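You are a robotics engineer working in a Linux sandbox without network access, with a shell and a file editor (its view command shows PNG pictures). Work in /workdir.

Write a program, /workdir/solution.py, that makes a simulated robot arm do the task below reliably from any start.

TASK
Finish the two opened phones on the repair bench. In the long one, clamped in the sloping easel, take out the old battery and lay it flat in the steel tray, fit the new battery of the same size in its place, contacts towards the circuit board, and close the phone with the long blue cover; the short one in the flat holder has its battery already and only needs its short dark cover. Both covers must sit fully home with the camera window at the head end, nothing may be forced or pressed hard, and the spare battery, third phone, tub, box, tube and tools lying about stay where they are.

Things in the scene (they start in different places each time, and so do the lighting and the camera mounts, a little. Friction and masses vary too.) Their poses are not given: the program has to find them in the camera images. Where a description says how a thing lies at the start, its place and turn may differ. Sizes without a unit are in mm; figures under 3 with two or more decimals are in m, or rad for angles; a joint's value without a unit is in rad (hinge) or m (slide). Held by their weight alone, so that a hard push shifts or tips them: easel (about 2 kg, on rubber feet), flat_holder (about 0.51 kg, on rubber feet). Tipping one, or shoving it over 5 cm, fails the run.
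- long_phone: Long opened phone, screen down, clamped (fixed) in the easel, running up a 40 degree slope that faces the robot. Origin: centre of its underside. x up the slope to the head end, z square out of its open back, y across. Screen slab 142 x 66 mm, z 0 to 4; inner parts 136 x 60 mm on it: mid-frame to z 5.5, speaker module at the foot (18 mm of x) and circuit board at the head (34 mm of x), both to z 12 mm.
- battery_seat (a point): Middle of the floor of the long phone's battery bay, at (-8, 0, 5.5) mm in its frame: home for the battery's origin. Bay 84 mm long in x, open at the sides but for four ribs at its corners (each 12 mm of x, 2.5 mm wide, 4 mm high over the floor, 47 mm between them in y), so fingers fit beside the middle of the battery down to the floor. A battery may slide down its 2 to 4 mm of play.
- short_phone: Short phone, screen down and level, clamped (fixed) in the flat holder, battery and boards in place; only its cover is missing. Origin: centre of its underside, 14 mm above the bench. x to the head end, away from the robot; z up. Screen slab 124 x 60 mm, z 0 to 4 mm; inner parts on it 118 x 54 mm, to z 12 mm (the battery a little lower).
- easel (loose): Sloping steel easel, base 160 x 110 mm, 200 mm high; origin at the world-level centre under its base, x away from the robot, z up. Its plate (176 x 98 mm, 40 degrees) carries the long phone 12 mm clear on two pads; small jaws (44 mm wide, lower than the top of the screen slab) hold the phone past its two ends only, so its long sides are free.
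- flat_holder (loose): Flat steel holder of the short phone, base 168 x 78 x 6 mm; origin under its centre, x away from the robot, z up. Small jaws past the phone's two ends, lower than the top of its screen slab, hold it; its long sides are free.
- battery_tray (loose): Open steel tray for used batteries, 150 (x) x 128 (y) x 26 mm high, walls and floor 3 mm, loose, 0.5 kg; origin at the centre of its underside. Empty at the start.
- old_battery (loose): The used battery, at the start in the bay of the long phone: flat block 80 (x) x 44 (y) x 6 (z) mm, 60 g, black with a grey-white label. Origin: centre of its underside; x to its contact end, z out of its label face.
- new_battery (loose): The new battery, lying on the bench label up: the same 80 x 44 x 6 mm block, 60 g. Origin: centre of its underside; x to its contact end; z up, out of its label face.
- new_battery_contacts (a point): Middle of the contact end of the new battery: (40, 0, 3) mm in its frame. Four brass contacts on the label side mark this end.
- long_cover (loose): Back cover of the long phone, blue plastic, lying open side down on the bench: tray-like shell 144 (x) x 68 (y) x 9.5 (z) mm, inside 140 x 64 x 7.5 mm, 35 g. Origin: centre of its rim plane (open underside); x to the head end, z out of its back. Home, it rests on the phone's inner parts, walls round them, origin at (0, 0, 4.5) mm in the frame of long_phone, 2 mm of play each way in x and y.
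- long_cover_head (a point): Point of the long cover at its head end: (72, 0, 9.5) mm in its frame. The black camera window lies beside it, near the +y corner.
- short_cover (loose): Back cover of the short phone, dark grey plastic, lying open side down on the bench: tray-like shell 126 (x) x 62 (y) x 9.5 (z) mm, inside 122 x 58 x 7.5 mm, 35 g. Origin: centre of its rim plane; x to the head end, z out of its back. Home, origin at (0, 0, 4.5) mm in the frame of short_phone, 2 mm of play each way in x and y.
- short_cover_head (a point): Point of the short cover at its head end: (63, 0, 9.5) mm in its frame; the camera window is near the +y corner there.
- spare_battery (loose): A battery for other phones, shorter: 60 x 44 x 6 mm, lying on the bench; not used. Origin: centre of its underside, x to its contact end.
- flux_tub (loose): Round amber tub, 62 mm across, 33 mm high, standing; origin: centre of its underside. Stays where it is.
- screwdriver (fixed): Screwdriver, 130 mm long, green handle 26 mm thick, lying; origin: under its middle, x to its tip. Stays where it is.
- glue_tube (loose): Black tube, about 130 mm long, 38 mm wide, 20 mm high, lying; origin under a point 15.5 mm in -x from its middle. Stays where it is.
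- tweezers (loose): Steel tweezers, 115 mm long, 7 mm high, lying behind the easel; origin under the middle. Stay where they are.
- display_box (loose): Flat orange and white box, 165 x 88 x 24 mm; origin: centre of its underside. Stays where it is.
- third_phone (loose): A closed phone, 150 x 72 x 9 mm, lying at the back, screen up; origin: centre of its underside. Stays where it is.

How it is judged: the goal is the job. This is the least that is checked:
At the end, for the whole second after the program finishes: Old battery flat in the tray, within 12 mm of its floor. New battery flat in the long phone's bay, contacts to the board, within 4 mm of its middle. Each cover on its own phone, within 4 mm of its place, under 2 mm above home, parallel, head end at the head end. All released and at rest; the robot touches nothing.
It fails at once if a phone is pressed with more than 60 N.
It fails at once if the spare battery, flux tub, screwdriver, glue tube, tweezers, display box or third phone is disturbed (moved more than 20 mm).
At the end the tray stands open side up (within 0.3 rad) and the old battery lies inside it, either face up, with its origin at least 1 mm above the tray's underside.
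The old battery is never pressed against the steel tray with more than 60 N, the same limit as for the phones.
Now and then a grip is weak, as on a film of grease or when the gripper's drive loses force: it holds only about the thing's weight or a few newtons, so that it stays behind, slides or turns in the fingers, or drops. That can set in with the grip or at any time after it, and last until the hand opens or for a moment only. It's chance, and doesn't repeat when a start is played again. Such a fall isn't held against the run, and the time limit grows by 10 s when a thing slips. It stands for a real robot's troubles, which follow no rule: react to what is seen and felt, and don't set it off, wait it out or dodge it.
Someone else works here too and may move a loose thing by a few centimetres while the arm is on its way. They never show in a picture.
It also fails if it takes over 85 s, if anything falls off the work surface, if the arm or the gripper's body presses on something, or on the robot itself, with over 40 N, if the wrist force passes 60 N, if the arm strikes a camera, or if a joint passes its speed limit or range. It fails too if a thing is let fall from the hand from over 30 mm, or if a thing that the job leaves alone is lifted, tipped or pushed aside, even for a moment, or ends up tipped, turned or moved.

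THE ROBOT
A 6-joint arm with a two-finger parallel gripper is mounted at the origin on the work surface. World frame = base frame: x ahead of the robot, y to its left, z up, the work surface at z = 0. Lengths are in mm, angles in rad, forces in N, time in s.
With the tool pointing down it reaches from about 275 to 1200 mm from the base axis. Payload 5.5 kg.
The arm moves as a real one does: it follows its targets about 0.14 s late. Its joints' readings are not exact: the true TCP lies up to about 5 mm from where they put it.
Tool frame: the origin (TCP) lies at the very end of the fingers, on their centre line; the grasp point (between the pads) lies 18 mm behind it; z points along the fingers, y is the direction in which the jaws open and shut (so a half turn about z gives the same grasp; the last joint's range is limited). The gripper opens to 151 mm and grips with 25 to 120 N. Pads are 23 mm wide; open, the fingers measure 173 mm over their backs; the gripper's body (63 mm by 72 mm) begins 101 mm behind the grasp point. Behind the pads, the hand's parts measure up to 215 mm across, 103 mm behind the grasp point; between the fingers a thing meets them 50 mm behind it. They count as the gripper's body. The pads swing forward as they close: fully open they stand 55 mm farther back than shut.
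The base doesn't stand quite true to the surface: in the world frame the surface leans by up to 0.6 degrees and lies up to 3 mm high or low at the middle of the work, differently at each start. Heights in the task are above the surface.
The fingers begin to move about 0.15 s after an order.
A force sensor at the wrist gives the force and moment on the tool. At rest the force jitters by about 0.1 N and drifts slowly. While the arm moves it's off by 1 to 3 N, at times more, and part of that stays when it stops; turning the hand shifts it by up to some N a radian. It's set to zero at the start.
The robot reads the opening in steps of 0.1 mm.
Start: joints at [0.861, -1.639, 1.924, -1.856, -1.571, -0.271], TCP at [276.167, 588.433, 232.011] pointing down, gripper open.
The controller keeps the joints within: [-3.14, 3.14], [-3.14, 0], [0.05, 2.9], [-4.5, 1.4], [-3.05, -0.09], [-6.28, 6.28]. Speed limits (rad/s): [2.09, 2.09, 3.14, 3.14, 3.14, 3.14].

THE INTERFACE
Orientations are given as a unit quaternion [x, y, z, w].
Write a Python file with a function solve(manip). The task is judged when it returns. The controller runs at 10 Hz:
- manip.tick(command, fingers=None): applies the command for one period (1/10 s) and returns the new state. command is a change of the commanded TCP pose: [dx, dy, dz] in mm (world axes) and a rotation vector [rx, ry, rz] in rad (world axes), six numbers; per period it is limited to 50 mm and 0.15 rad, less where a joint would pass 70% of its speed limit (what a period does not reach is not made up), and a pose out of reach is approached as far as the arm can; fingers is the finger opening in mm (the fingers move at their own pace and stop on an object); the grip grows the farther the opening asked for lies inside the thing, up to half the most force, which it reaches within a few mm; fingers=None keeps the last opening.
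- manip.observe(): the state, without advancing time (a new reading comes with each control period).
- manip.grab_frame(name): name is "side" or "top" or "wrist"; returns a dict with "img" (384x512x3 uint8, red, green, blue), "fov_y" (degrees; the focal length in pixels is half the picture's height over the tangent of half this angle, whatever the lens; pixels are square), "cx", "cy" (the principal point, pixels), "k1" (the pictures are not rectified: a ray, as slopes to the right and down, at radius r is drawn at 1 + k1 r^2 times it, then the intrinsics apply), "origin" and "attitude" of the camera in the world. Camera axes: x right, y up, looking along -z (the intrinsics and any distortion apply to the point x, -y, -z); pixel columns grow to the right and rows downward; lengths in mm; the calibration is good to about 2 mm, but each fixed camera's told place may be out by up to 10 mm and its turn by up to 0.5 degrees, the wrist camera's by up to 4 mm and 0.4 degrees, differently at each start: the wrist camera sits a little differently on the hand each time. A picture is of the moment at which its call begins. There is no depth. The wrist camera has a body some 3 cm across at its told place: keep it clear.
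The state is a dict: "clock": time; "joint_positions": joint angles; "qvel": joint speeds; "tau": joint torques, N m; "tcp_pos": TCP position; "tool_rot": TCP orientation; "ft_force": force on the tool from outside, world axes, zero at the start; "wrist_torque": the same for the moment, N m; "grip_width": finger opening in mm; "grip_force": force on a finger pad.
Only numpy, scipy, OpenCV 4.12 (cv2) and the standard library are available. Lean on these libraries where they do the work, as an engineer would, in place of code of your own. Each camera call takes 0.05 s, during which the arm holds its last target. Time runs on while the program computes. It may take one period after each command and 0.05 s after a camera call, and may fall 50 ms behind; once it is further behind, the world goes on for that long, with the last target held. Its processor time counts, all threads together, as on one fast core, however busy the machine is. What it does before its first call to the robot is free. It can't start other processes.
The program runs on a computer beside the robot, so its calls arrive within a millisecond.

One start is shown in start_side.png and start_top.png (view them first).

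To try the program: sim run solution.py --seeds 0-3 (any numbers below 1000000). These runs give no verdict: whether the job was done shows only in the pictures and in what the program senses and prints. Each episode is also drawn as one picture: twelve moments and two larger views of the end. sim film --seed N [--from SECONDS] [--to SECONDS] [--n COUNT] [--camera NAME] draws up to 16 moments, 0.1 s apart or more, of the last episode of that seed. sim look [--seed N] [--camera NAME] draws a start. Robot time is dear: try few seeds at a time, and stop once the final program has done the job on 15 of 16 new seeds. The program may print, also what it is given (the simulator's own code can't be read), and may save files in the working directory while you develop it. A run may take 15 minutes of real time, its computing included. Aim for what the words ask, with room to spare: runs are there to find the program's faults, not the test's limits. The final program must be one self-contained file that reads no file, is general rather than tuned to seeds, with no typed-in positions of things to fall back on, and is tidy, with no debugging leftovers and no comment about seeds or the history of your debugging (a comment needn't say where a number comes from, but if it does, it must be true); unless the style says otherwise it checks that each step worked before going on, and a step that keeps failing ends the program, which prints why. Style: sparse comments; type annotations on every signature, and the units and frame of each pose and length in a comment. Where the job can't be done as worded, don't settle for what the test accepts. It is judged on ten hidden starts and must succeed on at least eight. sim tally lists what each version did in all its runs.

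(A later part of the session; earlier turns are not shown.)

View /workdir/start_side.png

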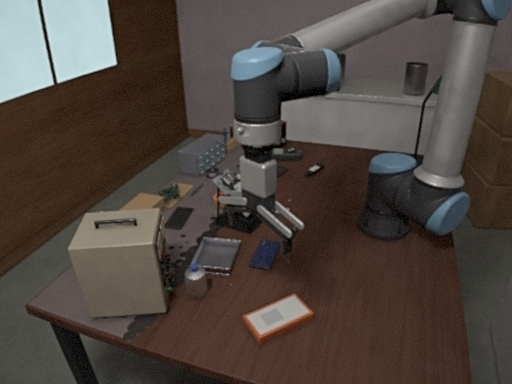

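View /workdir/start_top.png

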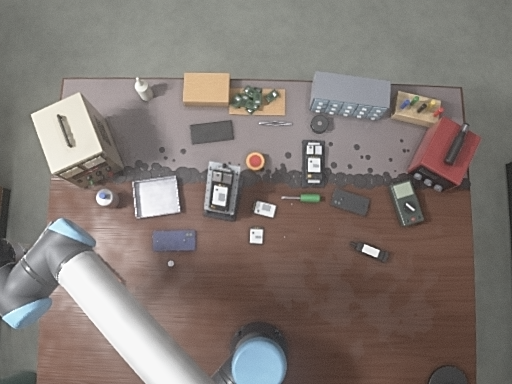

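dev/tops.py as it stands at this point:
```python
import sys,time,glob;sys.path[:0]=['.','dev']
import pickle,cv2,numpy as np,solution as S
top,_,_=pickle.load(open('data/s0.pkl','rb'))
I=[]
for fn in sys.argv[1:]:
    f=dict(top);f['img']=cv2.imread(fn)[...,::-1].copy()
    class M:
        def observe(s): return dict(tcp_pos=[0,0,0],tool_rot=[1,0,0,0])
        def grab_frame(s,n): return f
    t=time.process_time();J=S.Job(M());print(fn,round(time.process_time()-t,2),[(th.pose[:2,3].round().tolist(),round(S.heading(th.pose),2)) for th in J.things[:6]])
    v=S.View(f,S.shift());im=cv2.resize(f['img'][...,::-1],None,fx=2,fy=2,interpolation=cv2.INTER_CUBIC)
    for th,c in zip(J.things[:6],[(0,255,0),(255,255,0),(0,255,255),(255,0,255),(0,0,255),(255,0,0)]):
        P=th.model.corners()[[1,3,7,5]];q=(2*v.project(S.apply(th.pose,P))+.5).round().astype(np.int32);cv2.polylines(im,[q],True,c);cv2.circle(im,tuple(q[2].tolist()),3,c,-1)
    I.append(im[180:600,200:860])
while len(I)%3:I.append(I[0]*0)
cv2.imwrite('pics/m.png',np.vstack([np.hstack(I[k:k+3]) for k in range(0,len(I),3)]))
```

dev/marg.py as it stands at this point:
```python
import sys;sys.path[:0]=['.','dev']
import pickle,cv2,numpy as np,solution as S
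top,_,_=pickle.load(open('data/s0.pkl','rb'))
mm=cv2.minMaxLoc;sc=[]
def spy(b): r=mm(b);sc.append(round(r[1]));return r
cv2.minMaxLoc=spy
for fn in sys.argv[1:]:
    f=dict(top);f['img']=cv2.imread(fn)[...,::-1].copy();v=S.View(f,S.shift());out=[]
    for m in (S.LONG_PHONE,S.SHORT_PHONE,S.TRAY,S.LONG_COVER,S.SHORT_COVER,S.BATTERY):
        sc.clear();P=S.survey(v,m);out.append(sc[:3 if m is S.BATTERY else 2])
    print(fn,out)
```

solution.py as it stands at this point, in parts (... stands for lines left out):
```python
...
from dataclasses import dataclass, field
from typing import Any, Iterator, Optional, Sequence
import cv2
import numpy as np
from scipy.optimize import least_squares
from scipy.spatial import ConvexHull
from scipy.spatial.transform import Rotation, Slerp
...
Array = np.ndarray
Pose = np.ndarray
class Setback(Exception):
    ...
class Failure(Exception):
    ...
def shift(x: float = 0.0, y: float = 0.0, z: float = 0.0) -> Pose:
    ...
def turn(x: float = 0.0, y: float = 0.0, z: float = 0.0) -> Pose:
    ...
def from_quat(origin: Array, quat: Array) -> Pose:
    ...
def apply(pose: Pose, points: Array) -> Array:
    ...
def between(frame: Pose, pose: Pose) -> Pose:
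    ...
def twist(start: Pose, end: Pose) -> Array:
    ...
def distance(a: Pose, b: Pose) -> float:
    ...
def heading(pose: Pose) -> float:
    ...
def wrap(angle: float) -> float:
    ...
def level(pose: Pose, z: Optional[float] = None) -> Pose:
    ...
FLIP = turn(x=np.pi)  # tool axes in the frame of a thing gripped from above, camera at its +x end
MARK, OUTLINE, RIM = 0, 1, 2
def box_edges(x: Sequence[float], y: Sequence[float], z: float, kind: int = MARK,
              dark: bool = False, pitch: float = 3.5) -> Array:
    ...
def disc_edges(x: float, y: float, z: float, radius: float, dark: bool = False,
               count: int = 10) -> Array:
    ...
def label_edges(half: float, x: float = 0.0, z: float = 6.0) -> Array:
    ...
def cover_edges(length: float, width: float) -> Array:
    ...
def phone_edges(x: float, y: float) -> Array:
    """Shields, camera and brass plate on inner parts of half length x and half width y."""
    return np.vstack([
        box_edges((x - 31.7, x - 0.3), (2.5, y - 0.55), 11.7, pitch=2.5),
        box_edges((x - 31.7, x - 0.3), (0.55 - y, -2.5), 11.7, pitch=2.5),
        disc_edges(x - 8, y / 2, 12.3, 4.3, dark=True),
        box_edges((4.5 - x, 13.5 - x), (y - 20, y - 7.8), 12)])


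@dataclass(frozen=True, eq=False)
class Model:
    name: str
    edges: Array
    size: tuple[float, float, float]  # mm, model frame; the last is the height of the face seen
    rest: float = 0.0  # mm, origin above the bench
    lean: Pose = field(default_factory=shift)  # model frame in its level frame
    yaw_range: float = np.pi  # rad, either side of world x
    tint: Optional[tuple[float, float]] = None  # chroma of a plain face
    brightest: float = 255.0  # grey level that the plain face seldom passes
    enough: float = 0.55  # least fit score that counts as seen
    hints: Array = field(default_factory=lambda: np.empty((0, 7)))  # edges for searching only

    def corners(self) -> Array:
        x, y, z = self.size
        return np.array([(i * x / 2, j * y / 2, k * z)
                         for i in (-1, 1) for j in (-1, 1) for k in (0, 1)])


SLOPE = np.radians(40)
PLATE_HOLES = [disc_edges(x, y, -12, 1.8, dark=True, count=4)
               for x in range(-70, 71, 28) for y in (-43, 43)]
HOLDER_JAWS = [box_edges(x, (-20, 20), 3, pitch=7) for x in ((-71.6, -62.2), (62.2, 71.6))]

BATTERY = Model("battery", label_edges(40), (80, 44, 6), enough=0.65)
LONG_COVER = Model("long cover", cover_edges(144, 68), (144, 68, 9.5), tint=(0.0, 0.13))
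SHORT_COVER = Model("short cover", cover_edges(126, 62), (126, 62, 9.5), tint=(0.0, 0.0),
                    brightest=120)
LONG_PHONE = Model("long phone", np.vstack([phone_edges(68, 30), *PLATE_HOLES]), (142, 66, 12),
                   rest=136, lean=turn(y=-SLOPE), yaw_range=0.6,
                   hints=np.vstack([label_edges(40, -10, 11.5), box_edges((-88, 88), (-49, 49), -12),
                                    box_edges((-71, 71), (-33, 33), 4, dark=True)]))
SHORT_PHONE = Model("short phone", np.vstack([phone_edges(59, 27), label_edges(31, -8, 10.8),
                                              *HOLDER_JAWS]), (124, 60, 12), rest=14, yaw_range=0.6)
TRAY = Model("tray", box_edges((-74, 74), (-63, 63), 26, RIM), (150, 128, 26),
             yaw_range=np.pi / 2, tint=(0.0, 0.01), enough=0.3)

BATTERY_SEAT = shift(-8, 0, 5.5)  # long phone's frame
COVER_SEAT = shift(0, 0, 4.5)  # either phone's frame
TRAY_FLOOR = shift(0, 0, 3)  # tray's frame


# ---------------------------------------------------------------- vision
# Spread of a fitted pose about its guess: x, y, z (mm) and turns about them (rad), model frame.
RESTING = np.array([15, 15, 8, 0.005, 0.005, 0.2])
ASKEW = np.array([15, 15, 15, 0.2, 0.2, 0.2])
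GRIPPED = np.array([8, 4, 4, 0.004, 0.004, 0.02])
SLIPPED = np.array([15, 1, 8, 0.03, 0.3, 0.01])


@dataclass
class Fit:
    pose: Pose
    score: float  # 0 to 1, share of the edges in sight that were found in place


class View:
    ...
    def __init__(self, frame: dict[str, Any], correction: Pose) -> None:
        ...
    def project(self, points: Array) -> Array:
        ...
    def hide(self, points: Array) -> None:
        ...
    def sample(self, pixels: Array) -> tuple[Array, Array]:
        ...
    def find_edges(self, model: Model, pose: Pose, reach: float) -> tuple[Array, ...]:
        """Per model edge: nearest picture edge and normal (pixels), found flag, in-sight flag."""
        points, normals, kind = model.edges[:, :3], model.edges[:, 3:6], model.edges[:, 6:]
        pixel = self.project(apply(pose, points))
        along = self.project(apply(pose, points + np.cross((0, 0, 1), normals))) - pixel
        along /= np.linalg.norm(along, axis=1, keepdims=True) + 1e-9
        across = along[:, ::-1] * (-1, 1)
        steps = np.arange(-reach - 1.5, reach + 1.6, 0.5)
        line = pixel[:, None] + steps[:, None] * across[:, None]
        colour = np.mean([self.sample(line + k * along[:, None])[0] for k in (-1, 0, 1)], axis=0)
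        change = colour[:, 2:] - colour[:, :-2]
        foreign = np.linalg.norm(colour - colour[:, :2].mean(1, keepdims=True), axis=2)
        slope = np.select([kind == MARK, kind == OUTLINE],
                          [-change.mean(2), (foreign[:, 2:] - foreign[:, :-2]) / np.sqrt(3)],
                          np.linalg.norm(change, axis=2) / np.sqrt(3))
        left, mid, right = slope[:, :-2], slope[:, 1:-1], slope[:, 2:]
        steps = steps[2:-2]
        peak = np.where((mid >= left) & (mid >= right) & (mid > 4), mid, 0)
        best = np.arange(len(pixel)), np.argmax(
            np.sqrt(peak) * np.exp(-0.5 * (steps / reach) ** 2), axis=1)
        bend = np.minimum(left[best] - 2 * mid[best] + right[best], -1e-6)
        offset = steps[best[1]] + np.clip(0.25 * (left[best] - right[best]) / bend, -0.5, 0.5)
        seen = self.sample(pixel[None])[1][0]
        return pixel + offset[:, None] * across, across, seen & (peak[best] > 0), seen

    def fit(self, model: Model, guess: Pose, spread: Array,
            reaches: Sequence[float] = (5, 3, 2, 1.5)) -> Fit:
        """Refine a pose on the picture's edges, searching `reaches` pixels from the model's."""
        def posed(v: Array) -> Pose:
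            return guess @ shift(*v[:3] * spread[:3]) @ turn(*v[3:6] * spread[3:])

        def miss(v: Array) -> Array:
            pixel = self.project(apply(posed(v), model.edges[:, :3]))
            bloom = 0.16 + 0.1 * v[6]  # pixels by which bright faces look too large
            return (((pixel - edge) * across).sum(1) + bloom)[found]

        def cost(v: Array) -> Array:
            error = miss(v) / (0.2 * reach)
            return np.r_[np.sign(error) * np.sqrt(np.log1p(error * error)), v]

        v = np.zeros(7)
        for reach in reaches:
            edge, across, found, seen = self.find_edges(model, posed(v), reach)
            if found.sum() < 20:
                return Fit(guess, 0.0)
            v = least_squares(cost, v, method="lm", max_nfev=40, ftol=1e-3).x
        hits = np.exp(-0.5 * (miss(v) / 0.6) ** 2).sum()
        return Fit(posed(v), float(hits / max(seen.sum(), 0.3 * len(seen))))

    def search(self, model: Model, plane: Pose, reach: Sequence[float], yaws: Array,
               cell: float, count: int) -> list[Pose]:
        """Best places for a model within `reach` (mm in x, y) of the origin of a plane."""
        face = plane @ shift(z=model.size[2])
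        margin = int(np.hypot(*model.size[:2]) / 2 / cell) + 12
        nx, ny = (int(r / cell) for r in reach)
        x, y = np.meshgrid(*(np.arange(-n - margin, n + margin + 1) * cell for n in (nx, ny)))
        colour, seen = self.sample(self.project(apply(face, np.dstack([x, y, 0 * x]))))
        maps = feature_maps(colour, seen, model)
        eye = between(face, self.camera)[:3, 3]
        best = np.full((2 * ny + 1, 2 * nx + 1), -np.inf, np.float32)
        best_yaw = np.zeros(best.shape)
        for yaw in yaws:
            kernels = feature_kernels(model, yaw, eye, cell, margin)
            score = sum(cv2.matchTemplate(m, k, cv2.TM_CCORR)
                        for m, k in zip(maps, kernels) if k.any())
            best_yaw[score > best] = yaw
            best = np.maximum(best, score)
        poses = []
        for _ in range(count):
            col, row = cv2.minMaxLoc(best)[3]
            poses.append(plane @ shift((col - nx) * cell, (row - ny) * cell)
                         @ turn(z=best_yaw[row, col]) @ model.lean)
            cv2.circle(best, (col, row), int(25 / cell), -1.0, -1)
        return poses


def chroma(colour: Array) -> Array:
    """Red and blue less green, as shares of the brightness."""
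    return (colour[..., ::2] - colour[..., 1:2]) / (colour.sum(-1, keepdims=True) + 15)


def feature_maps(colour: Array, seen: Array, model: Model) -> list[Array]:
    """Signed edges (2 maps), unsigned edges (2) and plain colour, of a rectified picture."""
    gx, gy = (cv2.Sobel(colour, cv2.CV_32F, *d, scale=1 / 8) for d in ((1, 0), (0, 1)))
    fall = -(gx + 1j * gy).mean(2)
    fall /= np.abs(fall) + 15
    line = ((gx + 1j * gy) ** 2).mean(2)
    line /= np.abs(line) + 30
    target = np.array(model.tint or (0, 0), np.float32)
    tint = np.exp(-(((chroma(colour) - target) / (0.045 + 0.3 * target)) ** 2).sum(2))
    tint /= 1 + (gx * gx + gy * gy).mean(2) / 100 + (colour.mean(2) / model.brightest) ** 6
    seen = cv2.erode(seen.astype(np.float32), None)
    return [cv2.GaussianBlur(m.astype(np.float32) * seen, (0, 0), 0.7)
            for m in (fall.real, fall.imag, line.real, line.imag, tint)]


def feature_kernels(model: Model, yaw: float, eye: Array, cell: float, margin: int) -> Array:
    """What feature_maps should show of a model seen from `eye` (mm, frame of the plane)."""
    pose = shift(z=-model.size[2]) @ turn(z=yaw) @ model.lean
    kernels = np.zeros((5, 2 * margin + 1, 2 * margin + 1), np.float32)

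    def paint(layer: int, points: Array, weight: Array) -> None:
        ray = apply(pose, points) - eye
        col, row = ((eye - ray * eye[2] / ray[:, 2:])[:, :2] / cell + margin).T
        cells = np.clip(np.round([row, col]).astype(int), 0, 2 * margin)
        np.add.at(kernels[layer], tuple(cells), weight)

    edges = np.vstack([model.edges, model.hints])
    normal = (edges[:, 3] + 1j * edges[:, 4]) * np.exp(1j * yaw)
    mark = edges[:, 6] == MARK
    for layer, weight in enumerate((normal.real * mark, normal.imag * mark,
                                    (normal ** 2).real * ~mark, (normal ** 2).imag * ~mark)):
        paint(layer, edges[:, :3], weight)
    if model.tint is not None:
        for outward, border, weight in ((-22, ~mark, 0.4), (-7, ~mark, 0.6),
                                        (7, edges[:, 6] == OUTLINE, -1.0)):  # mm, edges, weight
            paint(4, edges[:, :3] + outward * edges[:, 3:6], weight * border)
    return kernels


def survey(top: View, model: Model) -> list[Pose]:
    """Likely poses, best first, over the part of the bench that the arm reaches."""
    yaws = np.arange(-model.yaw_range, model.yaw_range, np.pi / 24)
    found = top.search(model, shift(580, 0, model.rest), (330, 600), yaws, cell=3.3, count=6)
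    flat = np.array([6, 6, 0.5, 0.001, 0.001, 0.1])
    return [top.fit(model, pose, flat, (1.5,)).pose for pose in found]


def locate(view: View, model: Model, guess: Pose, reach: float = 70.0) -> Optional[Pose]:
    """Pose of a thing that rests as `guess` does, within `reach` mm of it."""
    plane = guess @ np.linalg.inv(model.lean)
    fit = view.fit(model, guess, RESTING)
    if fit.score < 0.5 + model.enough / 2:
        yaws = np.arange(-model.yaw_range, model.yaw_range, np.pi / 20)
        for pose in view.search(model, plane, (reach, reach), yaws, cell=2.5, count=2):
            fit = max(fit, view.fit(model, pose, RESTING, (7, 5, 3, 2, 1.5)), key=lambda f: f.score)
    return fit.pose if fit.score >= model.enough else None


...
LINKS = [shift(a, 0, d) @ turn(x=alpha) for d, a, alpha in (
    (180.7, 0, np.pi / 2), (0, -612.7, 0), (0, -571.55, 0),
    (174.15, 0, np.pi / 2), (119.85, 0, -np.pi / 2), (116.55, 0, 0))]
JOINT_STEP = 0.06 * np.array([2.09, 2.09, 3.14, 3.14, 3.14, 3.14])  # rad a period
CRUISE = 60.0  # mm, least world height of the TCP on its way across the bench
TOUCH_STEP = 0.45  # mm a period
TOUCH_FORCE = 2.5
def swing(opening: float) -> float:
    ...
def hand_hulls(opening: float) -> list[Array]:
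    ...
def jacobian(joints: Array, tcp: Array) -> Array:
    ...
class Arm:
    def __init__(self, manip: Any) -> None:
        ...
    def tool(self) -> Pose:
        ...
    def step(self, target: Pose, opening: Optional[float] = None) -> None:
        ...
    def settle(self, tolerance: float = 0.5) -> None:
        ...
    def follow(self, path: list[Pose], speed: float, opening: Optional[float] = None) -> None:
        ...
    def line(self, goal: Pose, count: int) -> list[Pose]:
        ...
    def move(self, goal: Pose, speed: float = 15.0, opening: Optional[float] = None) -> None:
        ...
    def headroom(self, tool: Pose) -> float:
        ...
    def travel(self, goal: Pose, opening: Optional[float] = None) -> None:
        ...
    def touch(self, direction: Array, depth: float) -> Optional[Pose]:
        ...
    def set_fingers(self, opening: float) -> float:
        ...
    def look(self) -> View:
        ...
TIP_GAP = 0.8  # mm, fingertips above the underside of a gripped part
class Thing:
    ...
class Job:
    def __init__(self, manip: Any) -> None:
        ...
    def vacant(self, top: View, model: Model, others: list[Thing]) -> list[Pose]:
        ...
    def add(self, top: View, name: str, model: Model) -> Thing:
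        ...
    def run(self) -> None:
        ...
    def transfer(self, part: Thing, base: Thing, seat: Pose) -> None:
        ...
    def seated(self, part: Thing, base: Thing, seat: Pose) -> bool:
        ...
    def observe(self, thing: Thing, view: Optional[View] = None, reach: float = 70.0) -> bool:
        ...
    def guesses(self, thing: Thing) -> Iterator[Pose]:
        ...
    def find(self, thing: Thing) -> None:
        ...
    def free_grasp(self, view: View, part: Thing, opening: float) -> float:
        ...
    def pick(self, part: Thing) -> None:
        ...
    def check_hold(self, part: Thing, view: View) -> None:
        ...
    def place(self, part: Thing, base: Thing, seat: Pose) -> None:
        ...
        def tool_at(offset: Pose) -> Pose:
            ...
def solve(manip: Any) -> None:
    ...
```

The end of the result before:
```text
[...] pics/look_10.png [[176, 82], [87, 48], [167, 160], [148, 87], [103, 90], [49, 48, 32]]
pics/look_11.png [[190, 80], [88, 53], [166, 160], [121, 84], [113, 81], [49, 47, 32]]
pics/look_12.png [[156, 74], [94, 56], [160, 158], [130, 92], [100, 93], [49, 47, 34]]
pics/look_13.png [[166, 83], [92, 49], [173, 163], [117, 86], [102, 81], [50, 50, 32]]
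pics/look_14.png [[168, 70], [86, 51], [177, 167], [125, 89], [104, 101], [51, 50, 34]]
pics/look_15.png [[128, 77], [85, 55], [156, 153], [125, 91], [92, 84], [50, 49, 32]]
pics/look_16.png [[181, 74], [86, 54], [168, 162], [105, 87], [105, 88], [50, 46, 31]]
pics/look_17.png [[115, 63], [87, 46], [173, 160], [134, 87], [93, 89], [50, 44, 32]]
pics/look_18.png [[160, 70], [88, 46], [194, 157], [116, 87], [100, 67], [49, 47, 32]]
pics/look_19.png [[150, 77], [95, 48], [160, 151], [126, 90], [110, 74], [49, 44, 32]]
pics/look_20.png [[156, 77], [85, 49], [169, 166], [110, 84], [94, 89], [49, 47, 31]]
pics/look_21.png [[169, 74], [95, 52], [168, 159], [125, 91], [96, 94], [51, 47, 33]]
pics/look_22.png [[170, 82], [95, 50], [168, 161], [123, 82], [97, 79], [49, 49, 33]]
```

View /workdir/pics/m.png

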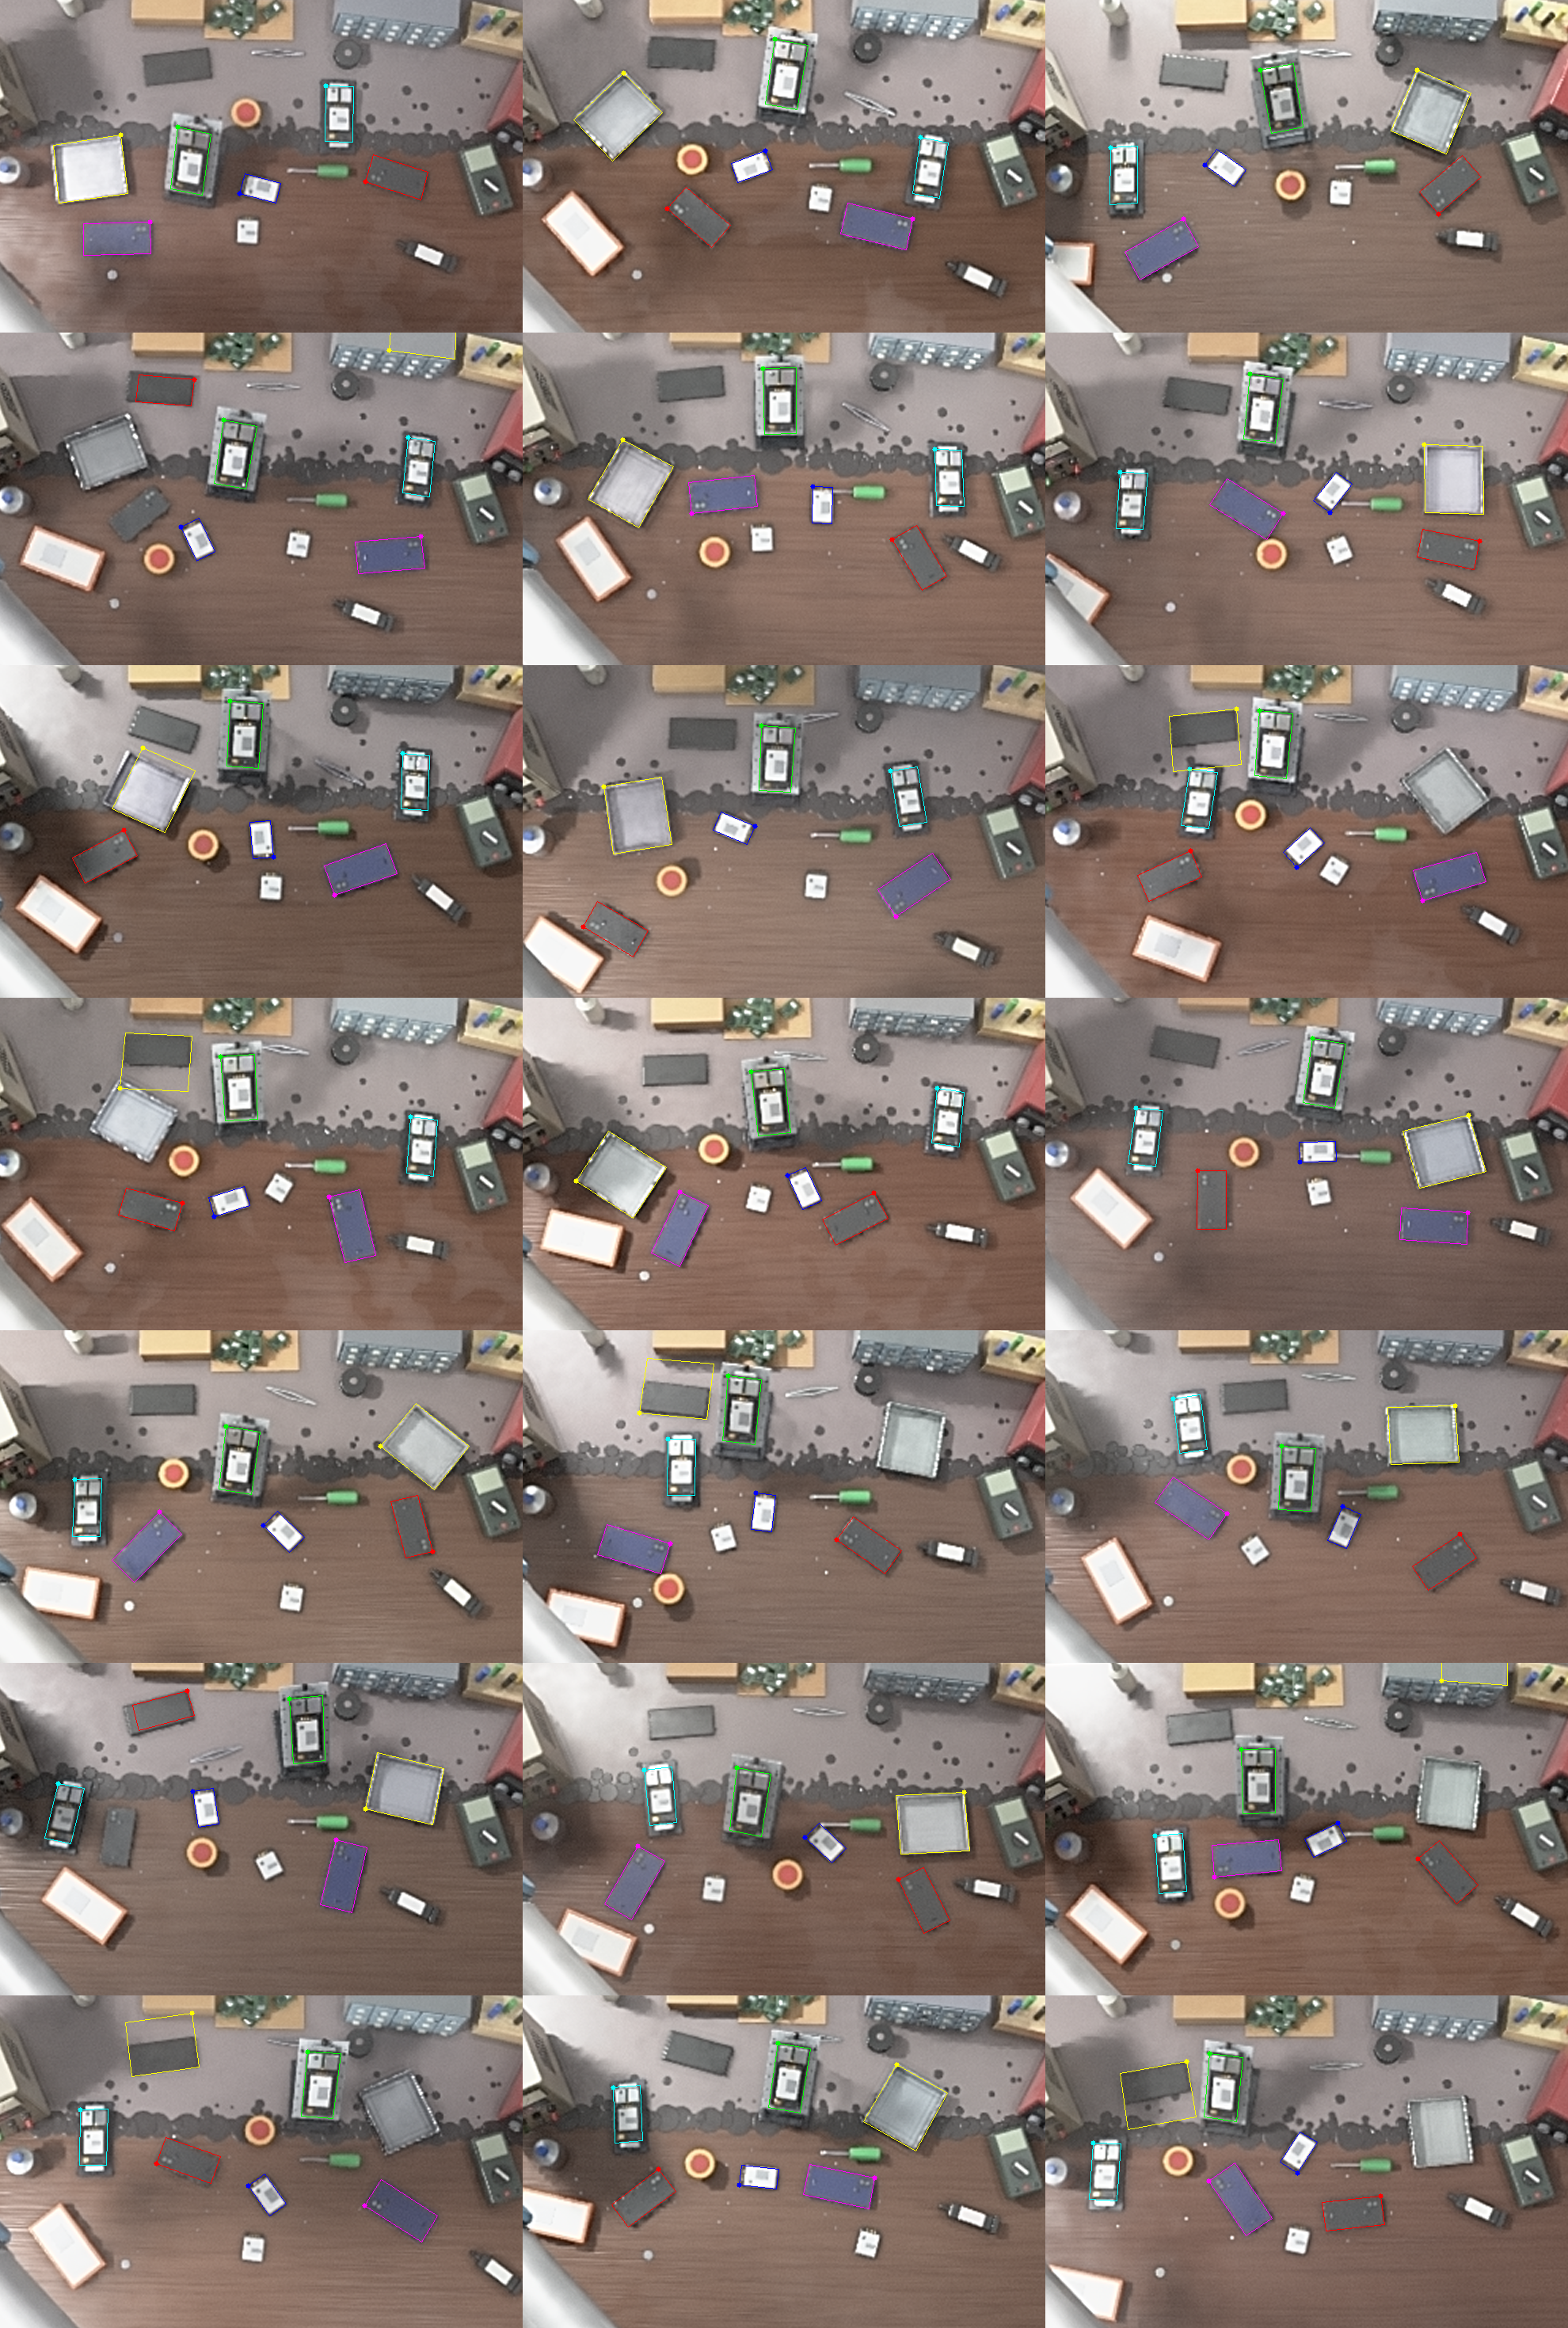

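```bash
cd /workdir; python3 - <<'E'
s=open('solution.py').read()
def rep(a,b):
    global s
    assert s.count(a)==1,(a,s.count(a)); s=s.replace(a,b)
rep("    brightest: float = 255.0  # grey level that the plain face seldom passes\n","    grey: tuple[float, float] = (1, 255)  # usual range of the plain face's grey level\n")
rep("brightest=120)","grey=(1, 120))")
rep("tint=(0.0, 0.01), enough=0.3)","tint=(0.0, 0.01), grey=(95, 400), enough=0.3)")
rep('''    tint /= 1 + (gx * gx + gy * gy).mean(2) / 100 + (colour.mean(2) / model.brightest) ** 6
''','''    grey = np.maximum(colour.mean(2), 1)
    tint /= (1 + (gx * gx + gy * gy).mean(2) / 100
             + (model.grey[0] / grey) ** 6 + (grey / model.grey[1]) ** 6)
''')
rep('''        for outward, border, weight in ((-22, ~mark, 0.4), (-7, ~mark, 0.6),
                                        (7, edges[:, 6] == OUTLINE, -1.0)):  # mm, edges, weight
            paint(4, edges[:, :3] + outward * edges[:, 3:6], weight * border)
''','''        outline = edges[:, 6] == OUTLINE
        for outward, weight in ((-22, 0.4 * ~mark), (-7, 0.6 * outline), (7, -1.0 * outline)):
            paint(4, edges[:, :3] + outward * edges[:, 3:6], weight)
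''')
rep('''        hits = np.exp(-0.5 * (miss(v) / 0.6) ** 2).sum()
        return Fit(posed(v), float(hits / max(seen.sum(), 0.3 * len(seen))))
''','''        hits = np.zeros(len(seen))
        hits[found] = np.exp(-0.5 * (miss(v) / np.where(model.edges[found, 6] == RIM, 1.2, 0.6)) ** 2)
        sides = [seen & (model.edges[:, 3:5] @ n > 0.99) for n in ((1, 0), (-1, 0), (0, 1), (0, -1))]
        return Fit(posed(v), hits.sum() / max(seen.sum(), 0.3 * len(seen)),
                   min((hits[side].mean() for side in sides if side.sum() > 5), default=0.0))
''')
rep("Fit(guess, 0.0)","Fit(guess, 0.0, 0.0)")
rep("that were found in place\n","that were found in place\n    weakest: float  # the same for the worst of the four sides\n")
rep('''cell: float, count: int) -> list[Pose]:
        """Best places for''','''cell: float, count: int) -> list[tuple[float, Pose]]:
        """Strengths and poses of the best places for''')
rep('''            col, row = cv2.minMaxLoc(best)[3]
            poses.append(plane @ shift((col - nx) * cell, (row - ny) * cell)
                         @ turn(z=best_yaw[row, col]) @ model.lean)
            cv2.circle(best, (col, row), int(25 / cell), -1.0, -1)
''','''            _, strength, _, (col, row) = cv2.minMaxLoc(best)
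            poses.append((strength, plane @ shift((col - nx) * cell, (row - ny) * cell)
                          @ turn(z=best_yaw[row, col]) @ model.lean))
            cv2.circle(best, (col, row), int(45 / cell), -1.0, -1)
''')
rep('''    return [top.fit(model, pose, flat, (1.5,)).pose for pose in found]
''','''    fits = [(strength, top.fit(model, pose, flat, (1.5, 1.5))) for strength, pose in found]
    fits.sort(key=lambda pair: -pair[0] * (0.5 + pair[1].weakest))
    return [fit.pose for _, fit in fits]
''')
rep("for pose in view.search(","for _, pose in view.search(")
open('solution.py','w').write(s)
E
cat > dev/marg.py <<'E'
import sys;sys.path[:0]=['.','dev']
import pickle,cv2,numpy as np,solution as S
top,_,_=pickle.load(open('data/s0.pkl','rb'))
mm=cv2.minMaxLoc;sc=[];wk=[]
def spy(b): r=mm(b);sc.append(r[1]);return r
cv2.minMaxLoc=spy
ft=S.View.fit
def spy2(*a): r=ft(*a);wk.append(r.weakest);return r
S.View.fit=spy2
for fn in sys.argv[1:]:
    f=dict(top);f['img']=cv2.imread(fn)[...,::-1].copy();v=S.View(f,S.shift());out=[]
    for m in (S.LONG_PHONE,S.SHORT_PHONE,S.TRAY,S.LONG_COVER,S.SHORT_COVER,S.BATTERY):
        sc.clear();wk.clear();P=S.survey(v,m);out.append(sorted([round(a*(.5+b)) for a,b in zip(sc,wk)])[::-1][:3 if m is S.BATTERY else 2])
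    print(fn,out)
E
L="start_top.png $(echo pics/look_{1,2,3,4,5,6,9,10,11,12,13,14,15,16,17,18,19,20,21,22}.png)"; python3 dev/tops.py $L |cut -c1-30 | head -3;python3 dev/marg.py $L
```

View /workdir/pics/m.png

```text
start_top.png 1.19 [([512.0, 1
pics/look_1.png 1.19 [([688.0,
pics/look_2.png 1.17 [([640.0,
start_top.png [[165, 46], [118, 43], [238, 122], [144, 110], [83, 57], [60, 48, 26]]
pics/look_1.png [[187, 47], [120, 39], [173, 108], [153, 93], [124, 62], [57, 55, 34]]
pics/look_2.png [[70, 42], [110, 40], [167, 121], [165, 74], [71, 64], [57, 56, 30]]
pics/look_3.png [[236, 41], [104, 55], [166, 107], [146, 106], [102, 79], [63, 57, 25]]
pics/look_4.png [[189, 34], [113, 41], [207, 79], [140, 112], [84, 81], [57, 55, 23]]
pics/look_5.png [[188, 63], [93, 47], [173, 99], [116, 95], [67, 54], [62, 58, 33]]
pics/look_6.png [[149, 40], [120, 50], [161, 121], [180, 87], [185, 67], [65, 62, 35]]
pics/look_9.png [[235, 41], [120, 46], [193, 93], [140, 94], [74, 65], [65, 65, 33]]
pics/look_10.png [[219, 50], [103, 39], [181, 99], [193, 102], [129, 56], [61, 60, 33]]
pics/look_11.png [[241, 42], [104, 46], [143, 114], [138, 84], [125, 48], [61, 59, 26]]
pics/look_12.png [[191, 34], [104, 52], [196, 126], [113, 84], [109, 63], [60, 56, 23]]
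pics/look_13.png [[201, 38], [113, 43], [186, 67], [145, 76], [113, 67], [64, 56, 33]]
pics/look_14.png [[183, 40], [89, 45], [196, 121], [131, 88], [67, 64], [61, 49, 34]]
pics/look_15.png [[161, 52], [100, 46], [184, 130], [146, 123], [92, 61], [64, 63, 31]]
pics/look_16.png [[221, 40], [103, 51], [193, 87], [121, 77], [83, 75], [60, 45, 33]]
pics/look_17.png [[147, 40], [114, 40], [163, 91], [127, 117], [98, 64], [65, 52, 32]]
pics/look_18.png [[145, 40], [101, 43], [218, 111], [133, 104], [107, 56], [60, 43, 33]]
pics/look_19.png [[165, 36], [113, 44], [165, 120], [172, 78], [122, 61], [62, 46, 34]]
pics/look_20.png [[199, 41], [101, 42], [164, 97], [126, 105], [52, 47], [64, 61, 31]]
pics/look_21.png [[199, 42], [115, 48], [178, 115], [149, 78], [74, 54], [64, 58, 31]]
pics/look_22.png [[191, 42], [112, 45], [155, 89], [176, 78], [74, 65], [61, 59, 33]]
```

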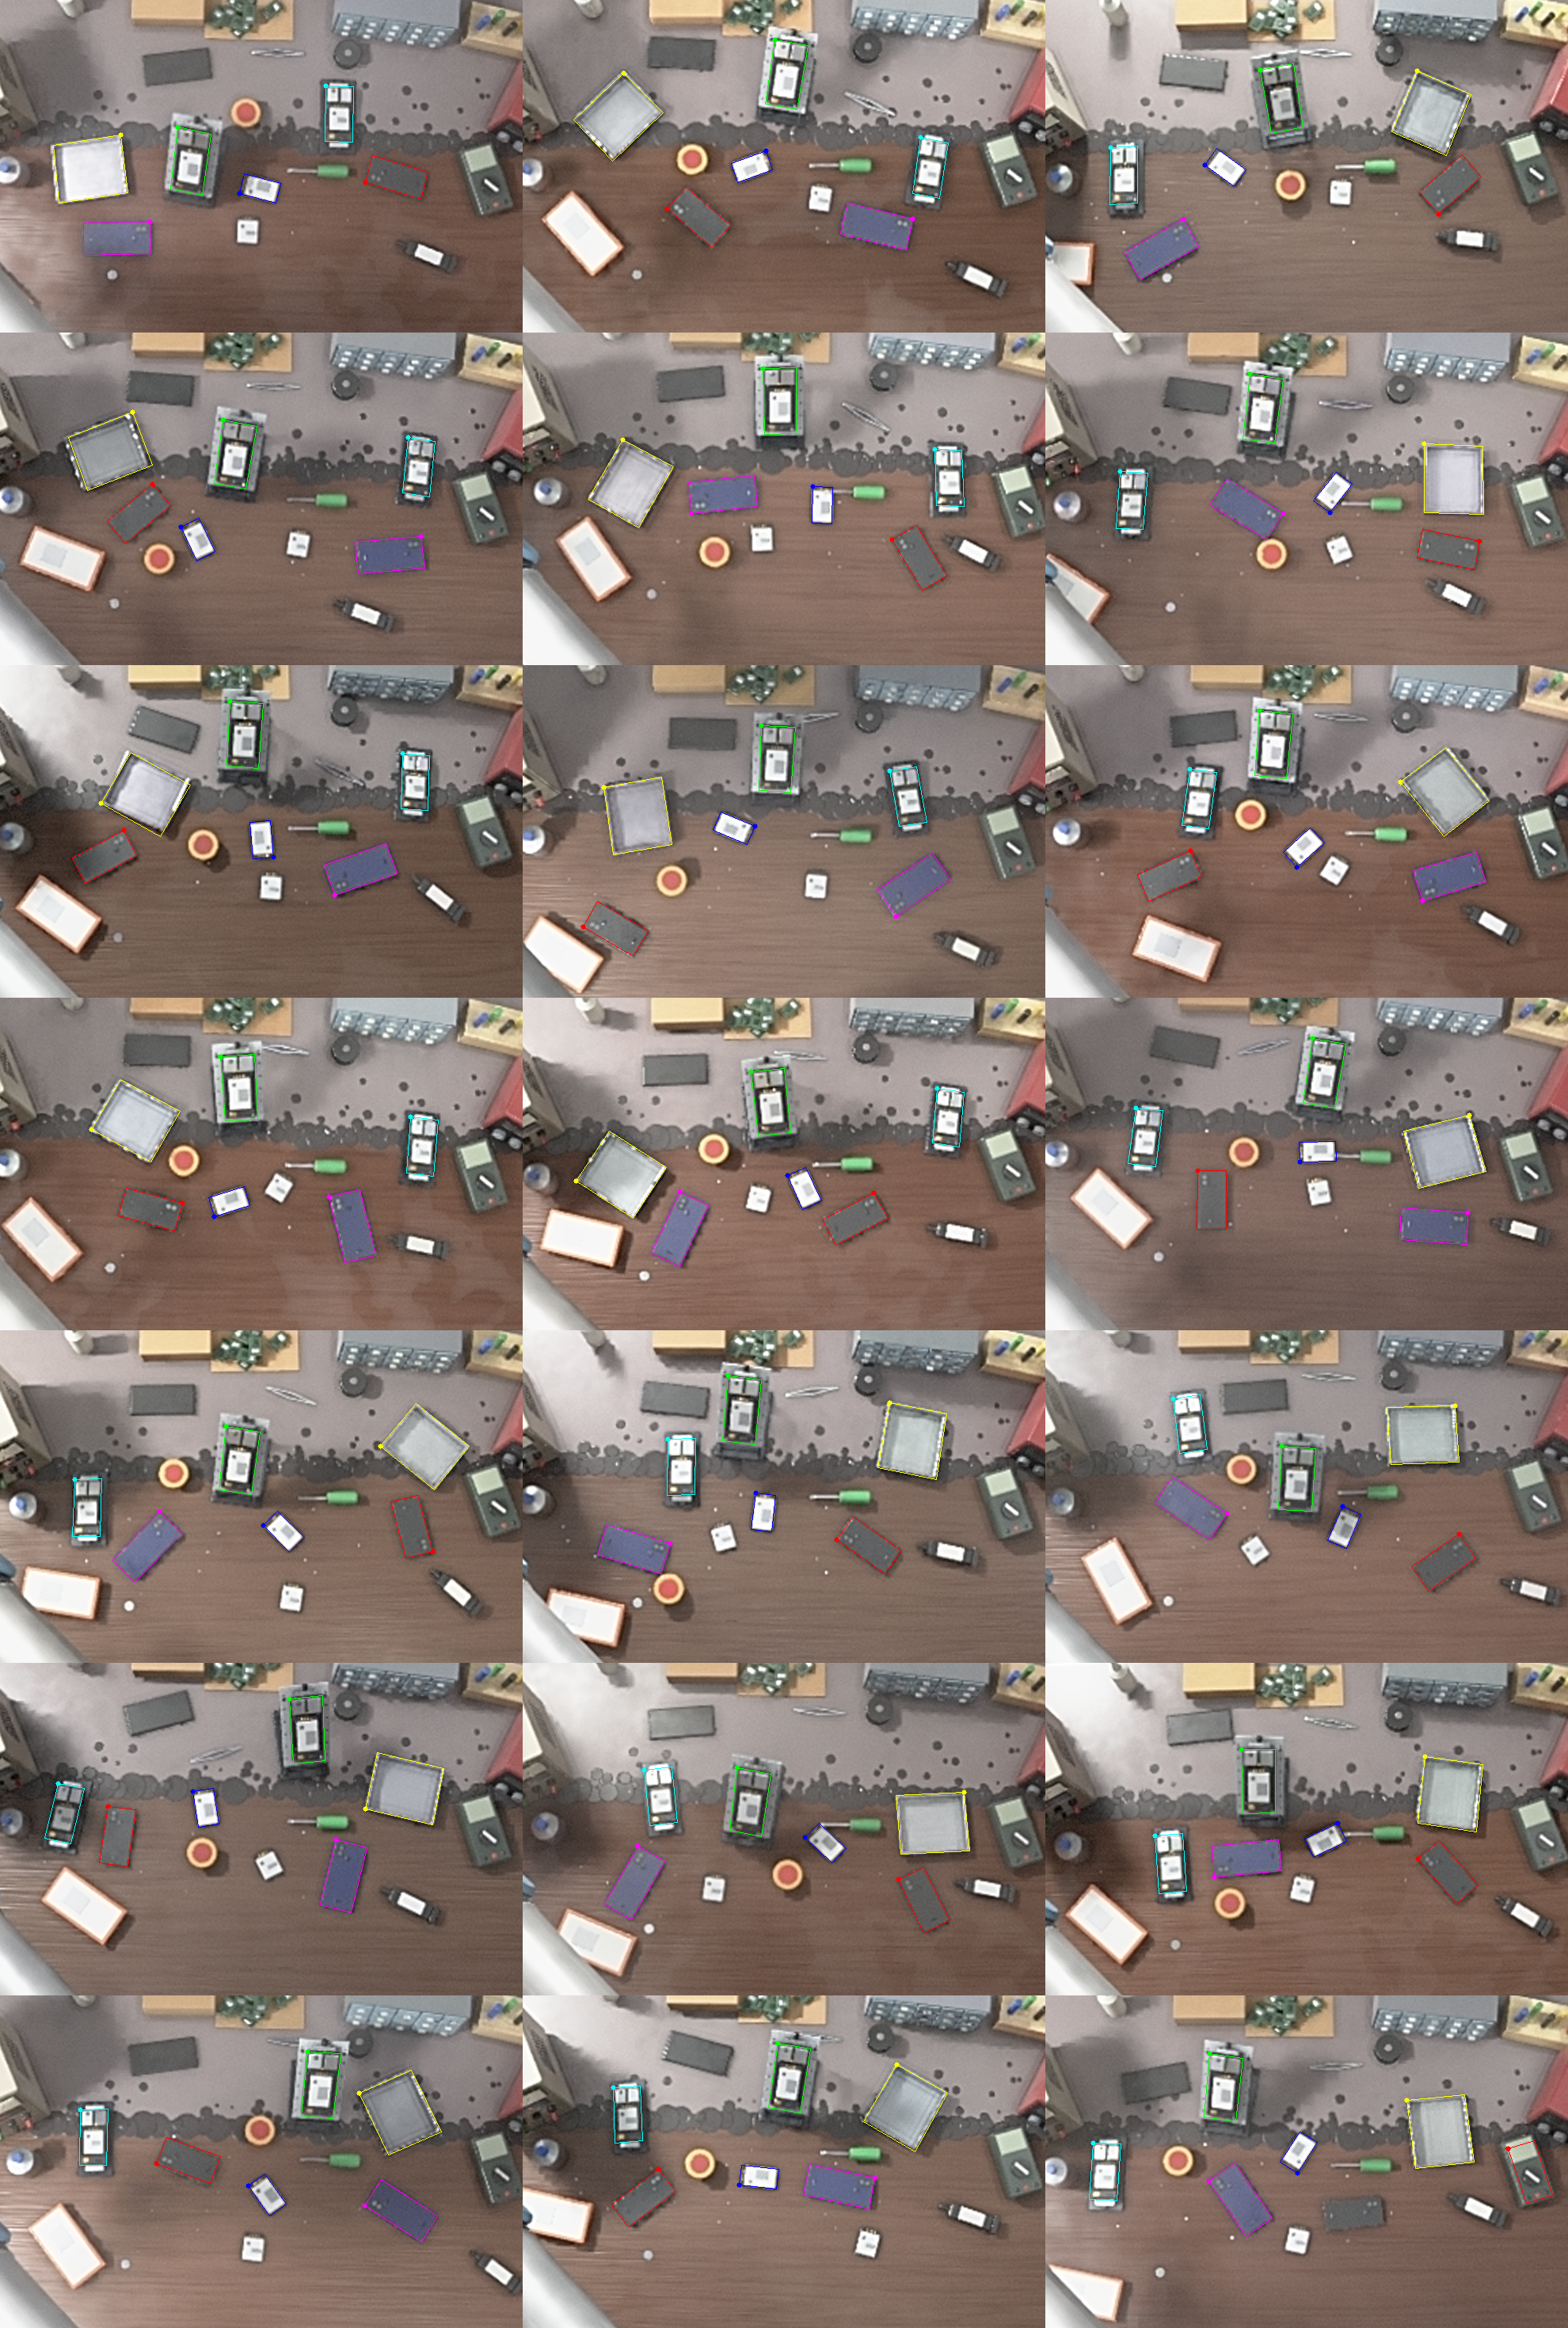

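```bash
cd /workdir; python3 - <<'E'
s=open('solution.py').read()
def rep(a,b):
    global s
    assert s.count(a)==1,(a,s.count(a)); s=s.replace(a,b)
rep('''        colour = np.mean([self.sample(line + k * along[:, None])[0] for k in (-1, 0, 1)], axis=0)
''','''        colour = vivid(sum(self.sample(line + k * along[:, None])[0] for k in (-1, 0, 1)) / 3)
''')
rep("cv2.Sobel(colour, cv2.CV_32F","cv2.Sobel(vivid(colour), cv2.CV_32F")
rep("mean(2) / 100","mean(2) / 150")
rep('''def chroma(''','''def vivid(colour: Array) -> Array:
    """Stronger colours at the same grey level: a dark cover is as bright as the bench."""
    return 3 * colour - 2 * colour.mean(-1, keepdims=True)


def chroma(''')
open('solution.py','w').write(s)
E
L="start_top.png $(echo pics/look_{1,2,3,4,5,6,9,10,11,12,13,14,15,16,17,18,19,20,21,22}.png)"; python3 dev/tops.py $L > dev/tops.txt; tail -1 dev/tops.txt;python3 dev/marg.py $L
cat > dev/tail.py <<'E'

# ------------------------------------------------ development logging
import pickle as _pk, time as _tm
_REC=[];_M=[None]
def _t(): return _M[0].t
def _d(T):
    return str(np.round(T[:3,3],1).tolist())+str(np.round(Rotation.from_matrix(T[:3,:3]).as_euler('ZYX'),3).tolist())
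class _Man:
    def __init__(s,m): s.m=m;s.t=0;s.log=[]
    def observe(s): return s.m.observe()
    def tick(s,c,f=None):
        r=s.m.tick(c,f);s.t=round(r['clock'],2);s.log.append(r);return r
    def grab_frame(s,n):
        f=s.m.grab_frame(n);_REC.append(dict(t=s.t,name=n,frame=f,state=s.m.observe(),fits=[]));return f
_S=[]
_fit=View.fit
def _fit2(s,model,guess,spread,*a):
    r=_fit(s,model,guess,spread,*a);_S.append(round(float(r.score),2));_REC[-1]['cam']=s.camera;_REC[-1]['fits'].append((model.name,guess,r.pose,r.score,r.weakest));return r
View.fit=_fit2
_ob=Job.observe
def _ob2(s,thing,*a,**k):
    _S.clear();b=thing.pose;r=_ob(s,thing,*a,**k);_REC[-1].setdefault('show',[]).append((thing.model.name,thing.pose,r));print(_t(),f'#{len(_REC)-1} obs',thing.name,r,_S,_d(thing.pose),'d',np.round(between(b,thing.pose)[:3,3],1));return r
Job.observe=_ob2
_ch=Job.check_hold
def _ch2(s,part,view):
    _S.clear()
    try: return _ch(s,part,view)
    finally: _REC[-1].setdefault('show',[]).append((part.model.name,s.arm.tool@s.arm.hold,True));print(_t(),f'#{len(_REC)-1} hold',_S,_d(FLIP@s.arm.hold),round(s.arm.state['grip_width'],1),round(s.arm.state['grip_force']))
Job.check_hold=_ch2
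_to=Arm.touch
def _to2(s,d,depth):
    a=s.target;n=len(_M[0].log);r=_to(s,d,depth);F=np.array([x['ft_force'] for x in _M[0].log[n:]])
    print(_t(),'touch',None if r is None else round(float((r[:3,3]-a[:3,3])@d),2),'of',depth,'F',np.round(F[-2]-F[-4],1));return r
Arm.touch=_to2
_se=Job.seated
def _se2(s,part,base,seat):
    r=_se(s,part,base,seat);l=between(base.pose@seat,part.pose)
    if np.linalg.norm(l[:3,3])<60: print(_t(),'SEATED',part.name,r,_d(l))
    return r
Job.seated=_se2
_solve=solve
def solve(m):
    M=_M[0]=_Man(m)
    import os
    fn=f'data/run_{int(_tm.time()*10)%10**7}.pkl';print(fn)
    try: _solve(M)
    finally: _pk.dump((_REC,M.log),open(fn,'wb'))
E
cat > dev/go.sh <<'E'
cd /workdir; cat solution.py dev/tail.py > dev/logged.py; sim run dev/logged.py --seeds $1
E
bash dev/go.sh 0
```

```text
pics/look_22.png 1.41 [([653.0, 155.0], -0.19), ([498.0, 422.0], -0.04), ([579.0, -302.0], 0.09), ([438.0, 131.0], 0.59), ([405.0, -110.0], -1.48), ([539.0, 5.0], 2.57)]
start_top.png [[165, 46], [118, 43], [243, 129], [194, 112], [149, 54], [60, 48, 26]]
pics/look_1.png [[187, 47], [120, 39], [183, 107], [185, 96], [143, 54], [57, 55, 34]]
pics/look_2.png [[70, 42], [110, 40], [179, 127], [202, 84], [105, 59], [57, 56, 30]]
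pics/look_3.png [[236, 41], [104, 55], [172, 114], [203, 129], [156, 80], [63, 57, 25]]
pics/look_4.png [[189, 34], [113, 41], [215, 104], [201, 103], [149, 81], [57, 55, 23]]
pics/look_5.png [[188, 63], [93, 47], [186, 109], [176, 95], [112, 55], [62, 58, 33]]
pics/look_6.png [[149, 40], [120, 50], [189, 107], [212, 109], [202, 49], [65, 62, 35]]
pics/look_9.png [[235, 41], [120, 46], [208, 84], [167, 94], [125, 50], [65, 65, 33]]
pics/look_10.png [[219, 50], [103, 39], [193, 100], [217, 135], [158, 65], [61, 60, 33]]
pics/look_11.png [[241, 42], [104, 46], [170, 113], [182, 94], [157, 59], [61, 59, 26]]
pics/look_12.png [[191, 34], [104, 52], [204, 128], [156, 90], [169, 68], [60, 56, 23]]
pics/look_13.png [[201, 38], [113, 43], [202, 67], [195, 78], [140, 45], [64, 56, 33]]
pics/look_14.png [[183, 40], [89, 45], [206, 120], [179, 79], [117, 67], [61, 49, 34]]
pics/look_15.png [[161, 52], [100, 46], [192, 132], [197, 82], [123, 50], [64, 63, 31]]
pics/look_16.png [[221, 40], [103, 51], [200, 106], [180, 120], [128, 76], [60, 45, 33]]
pics/look_17.png [[147, 40], [114, 40], [175, 97], [202, 119], [141, 46], [65, 52, 32]]
pics/look_18.png [[145, 40], [101, 43], [227, 115], [176, 82], [166, 41], [60, 43, 33]]
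pics/look_19.png [[165, 36], [113, 44], [176, 144], [199, 126], [192, 66], [62, 46, 34]]
pics/look_20.png [[199, 41], [101, 42], [172, 119], [181, 104], [119, 47], [64, 61, 31]]
pics/look_21.png [[199, 42], [115, 48], [193, 119], [209, 80], [112, 53], [64, 58, 31]]
pics/look_22.png [[191, 42], [112, 45], [173, 109], [209, 74], [140, 75], [61, 59, 33]]
seed 0: stopped at 0.05 s: the program stopped with an error, or used up its computing time (0.05 s)
  peaks (forces smoothed over 0.04 s; joint_speed as a share of its limit): {'wrist_N': 0.03, 'joint_speed': 0.0}
  printed:
    Traceback (most recent call last):
      File "/workdir/dev/logged.py", line 822, in solve
        try: _solve(M)
             ~~~~~~^^^
      File "/workdir/dev/logged.py", line 773, in solve
        Job(manip).run()
        ~~~~~~~~~~~~~~^^
      File "/workdir/dev/logged.py", line 577, in run
        self.transfer(self.short_cover, self.short_phone, COVER_SEAT)
        ~~~~~~~~~~~~~^^^^^^^^^^^^^^^^^^^^^^^^^^^^^^^^^^^^^^^^^^^^^^^^
      File "/workdir/dev/logged.py", line 590, in transfer
        self.find(part)
        ~~~~~~~~~^^^^^^
      File "/workdir/dev/logged.py", line 649, in find
        arm.travel(shift(z=arm.headroom(goal)) @ goal, None if arm.load else opening)
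        ~~~~~~~~~~^^^^^^^^^^^^^^^^^^^^^^^^^^^^^^^^^^^^^^^^^^^^^^^^^^^^^^^^^^^^^^^^^^^
      File "/workdir/dev/logged.py", line 499, in travel
        self.follow([path[0], *arch, path[-1]], 45.0, opening)
        ~~~~~~~~~~~^^^^^^^^^^^^^^^^^^^^^^^^^^^^^^^^^^^^^^^^^^^
      File "/workdir/dev/logged.py", line 450, in follow
        change = np.linalg.solve(jacobian(joints, a[:3, 3]), move)
                                 ~~~~~~~~^^^^^^^^^^^^^^^^^^
      File "/workdir/dev/logged.py", line 407, in jacobian
        axes, arms = np.swapaxes(columns, 0, 1)
        ^^^^^^^^^^
    ValueError: too many values to unpack (expected 2)
    data/run_2234195.pkl
1 run
```

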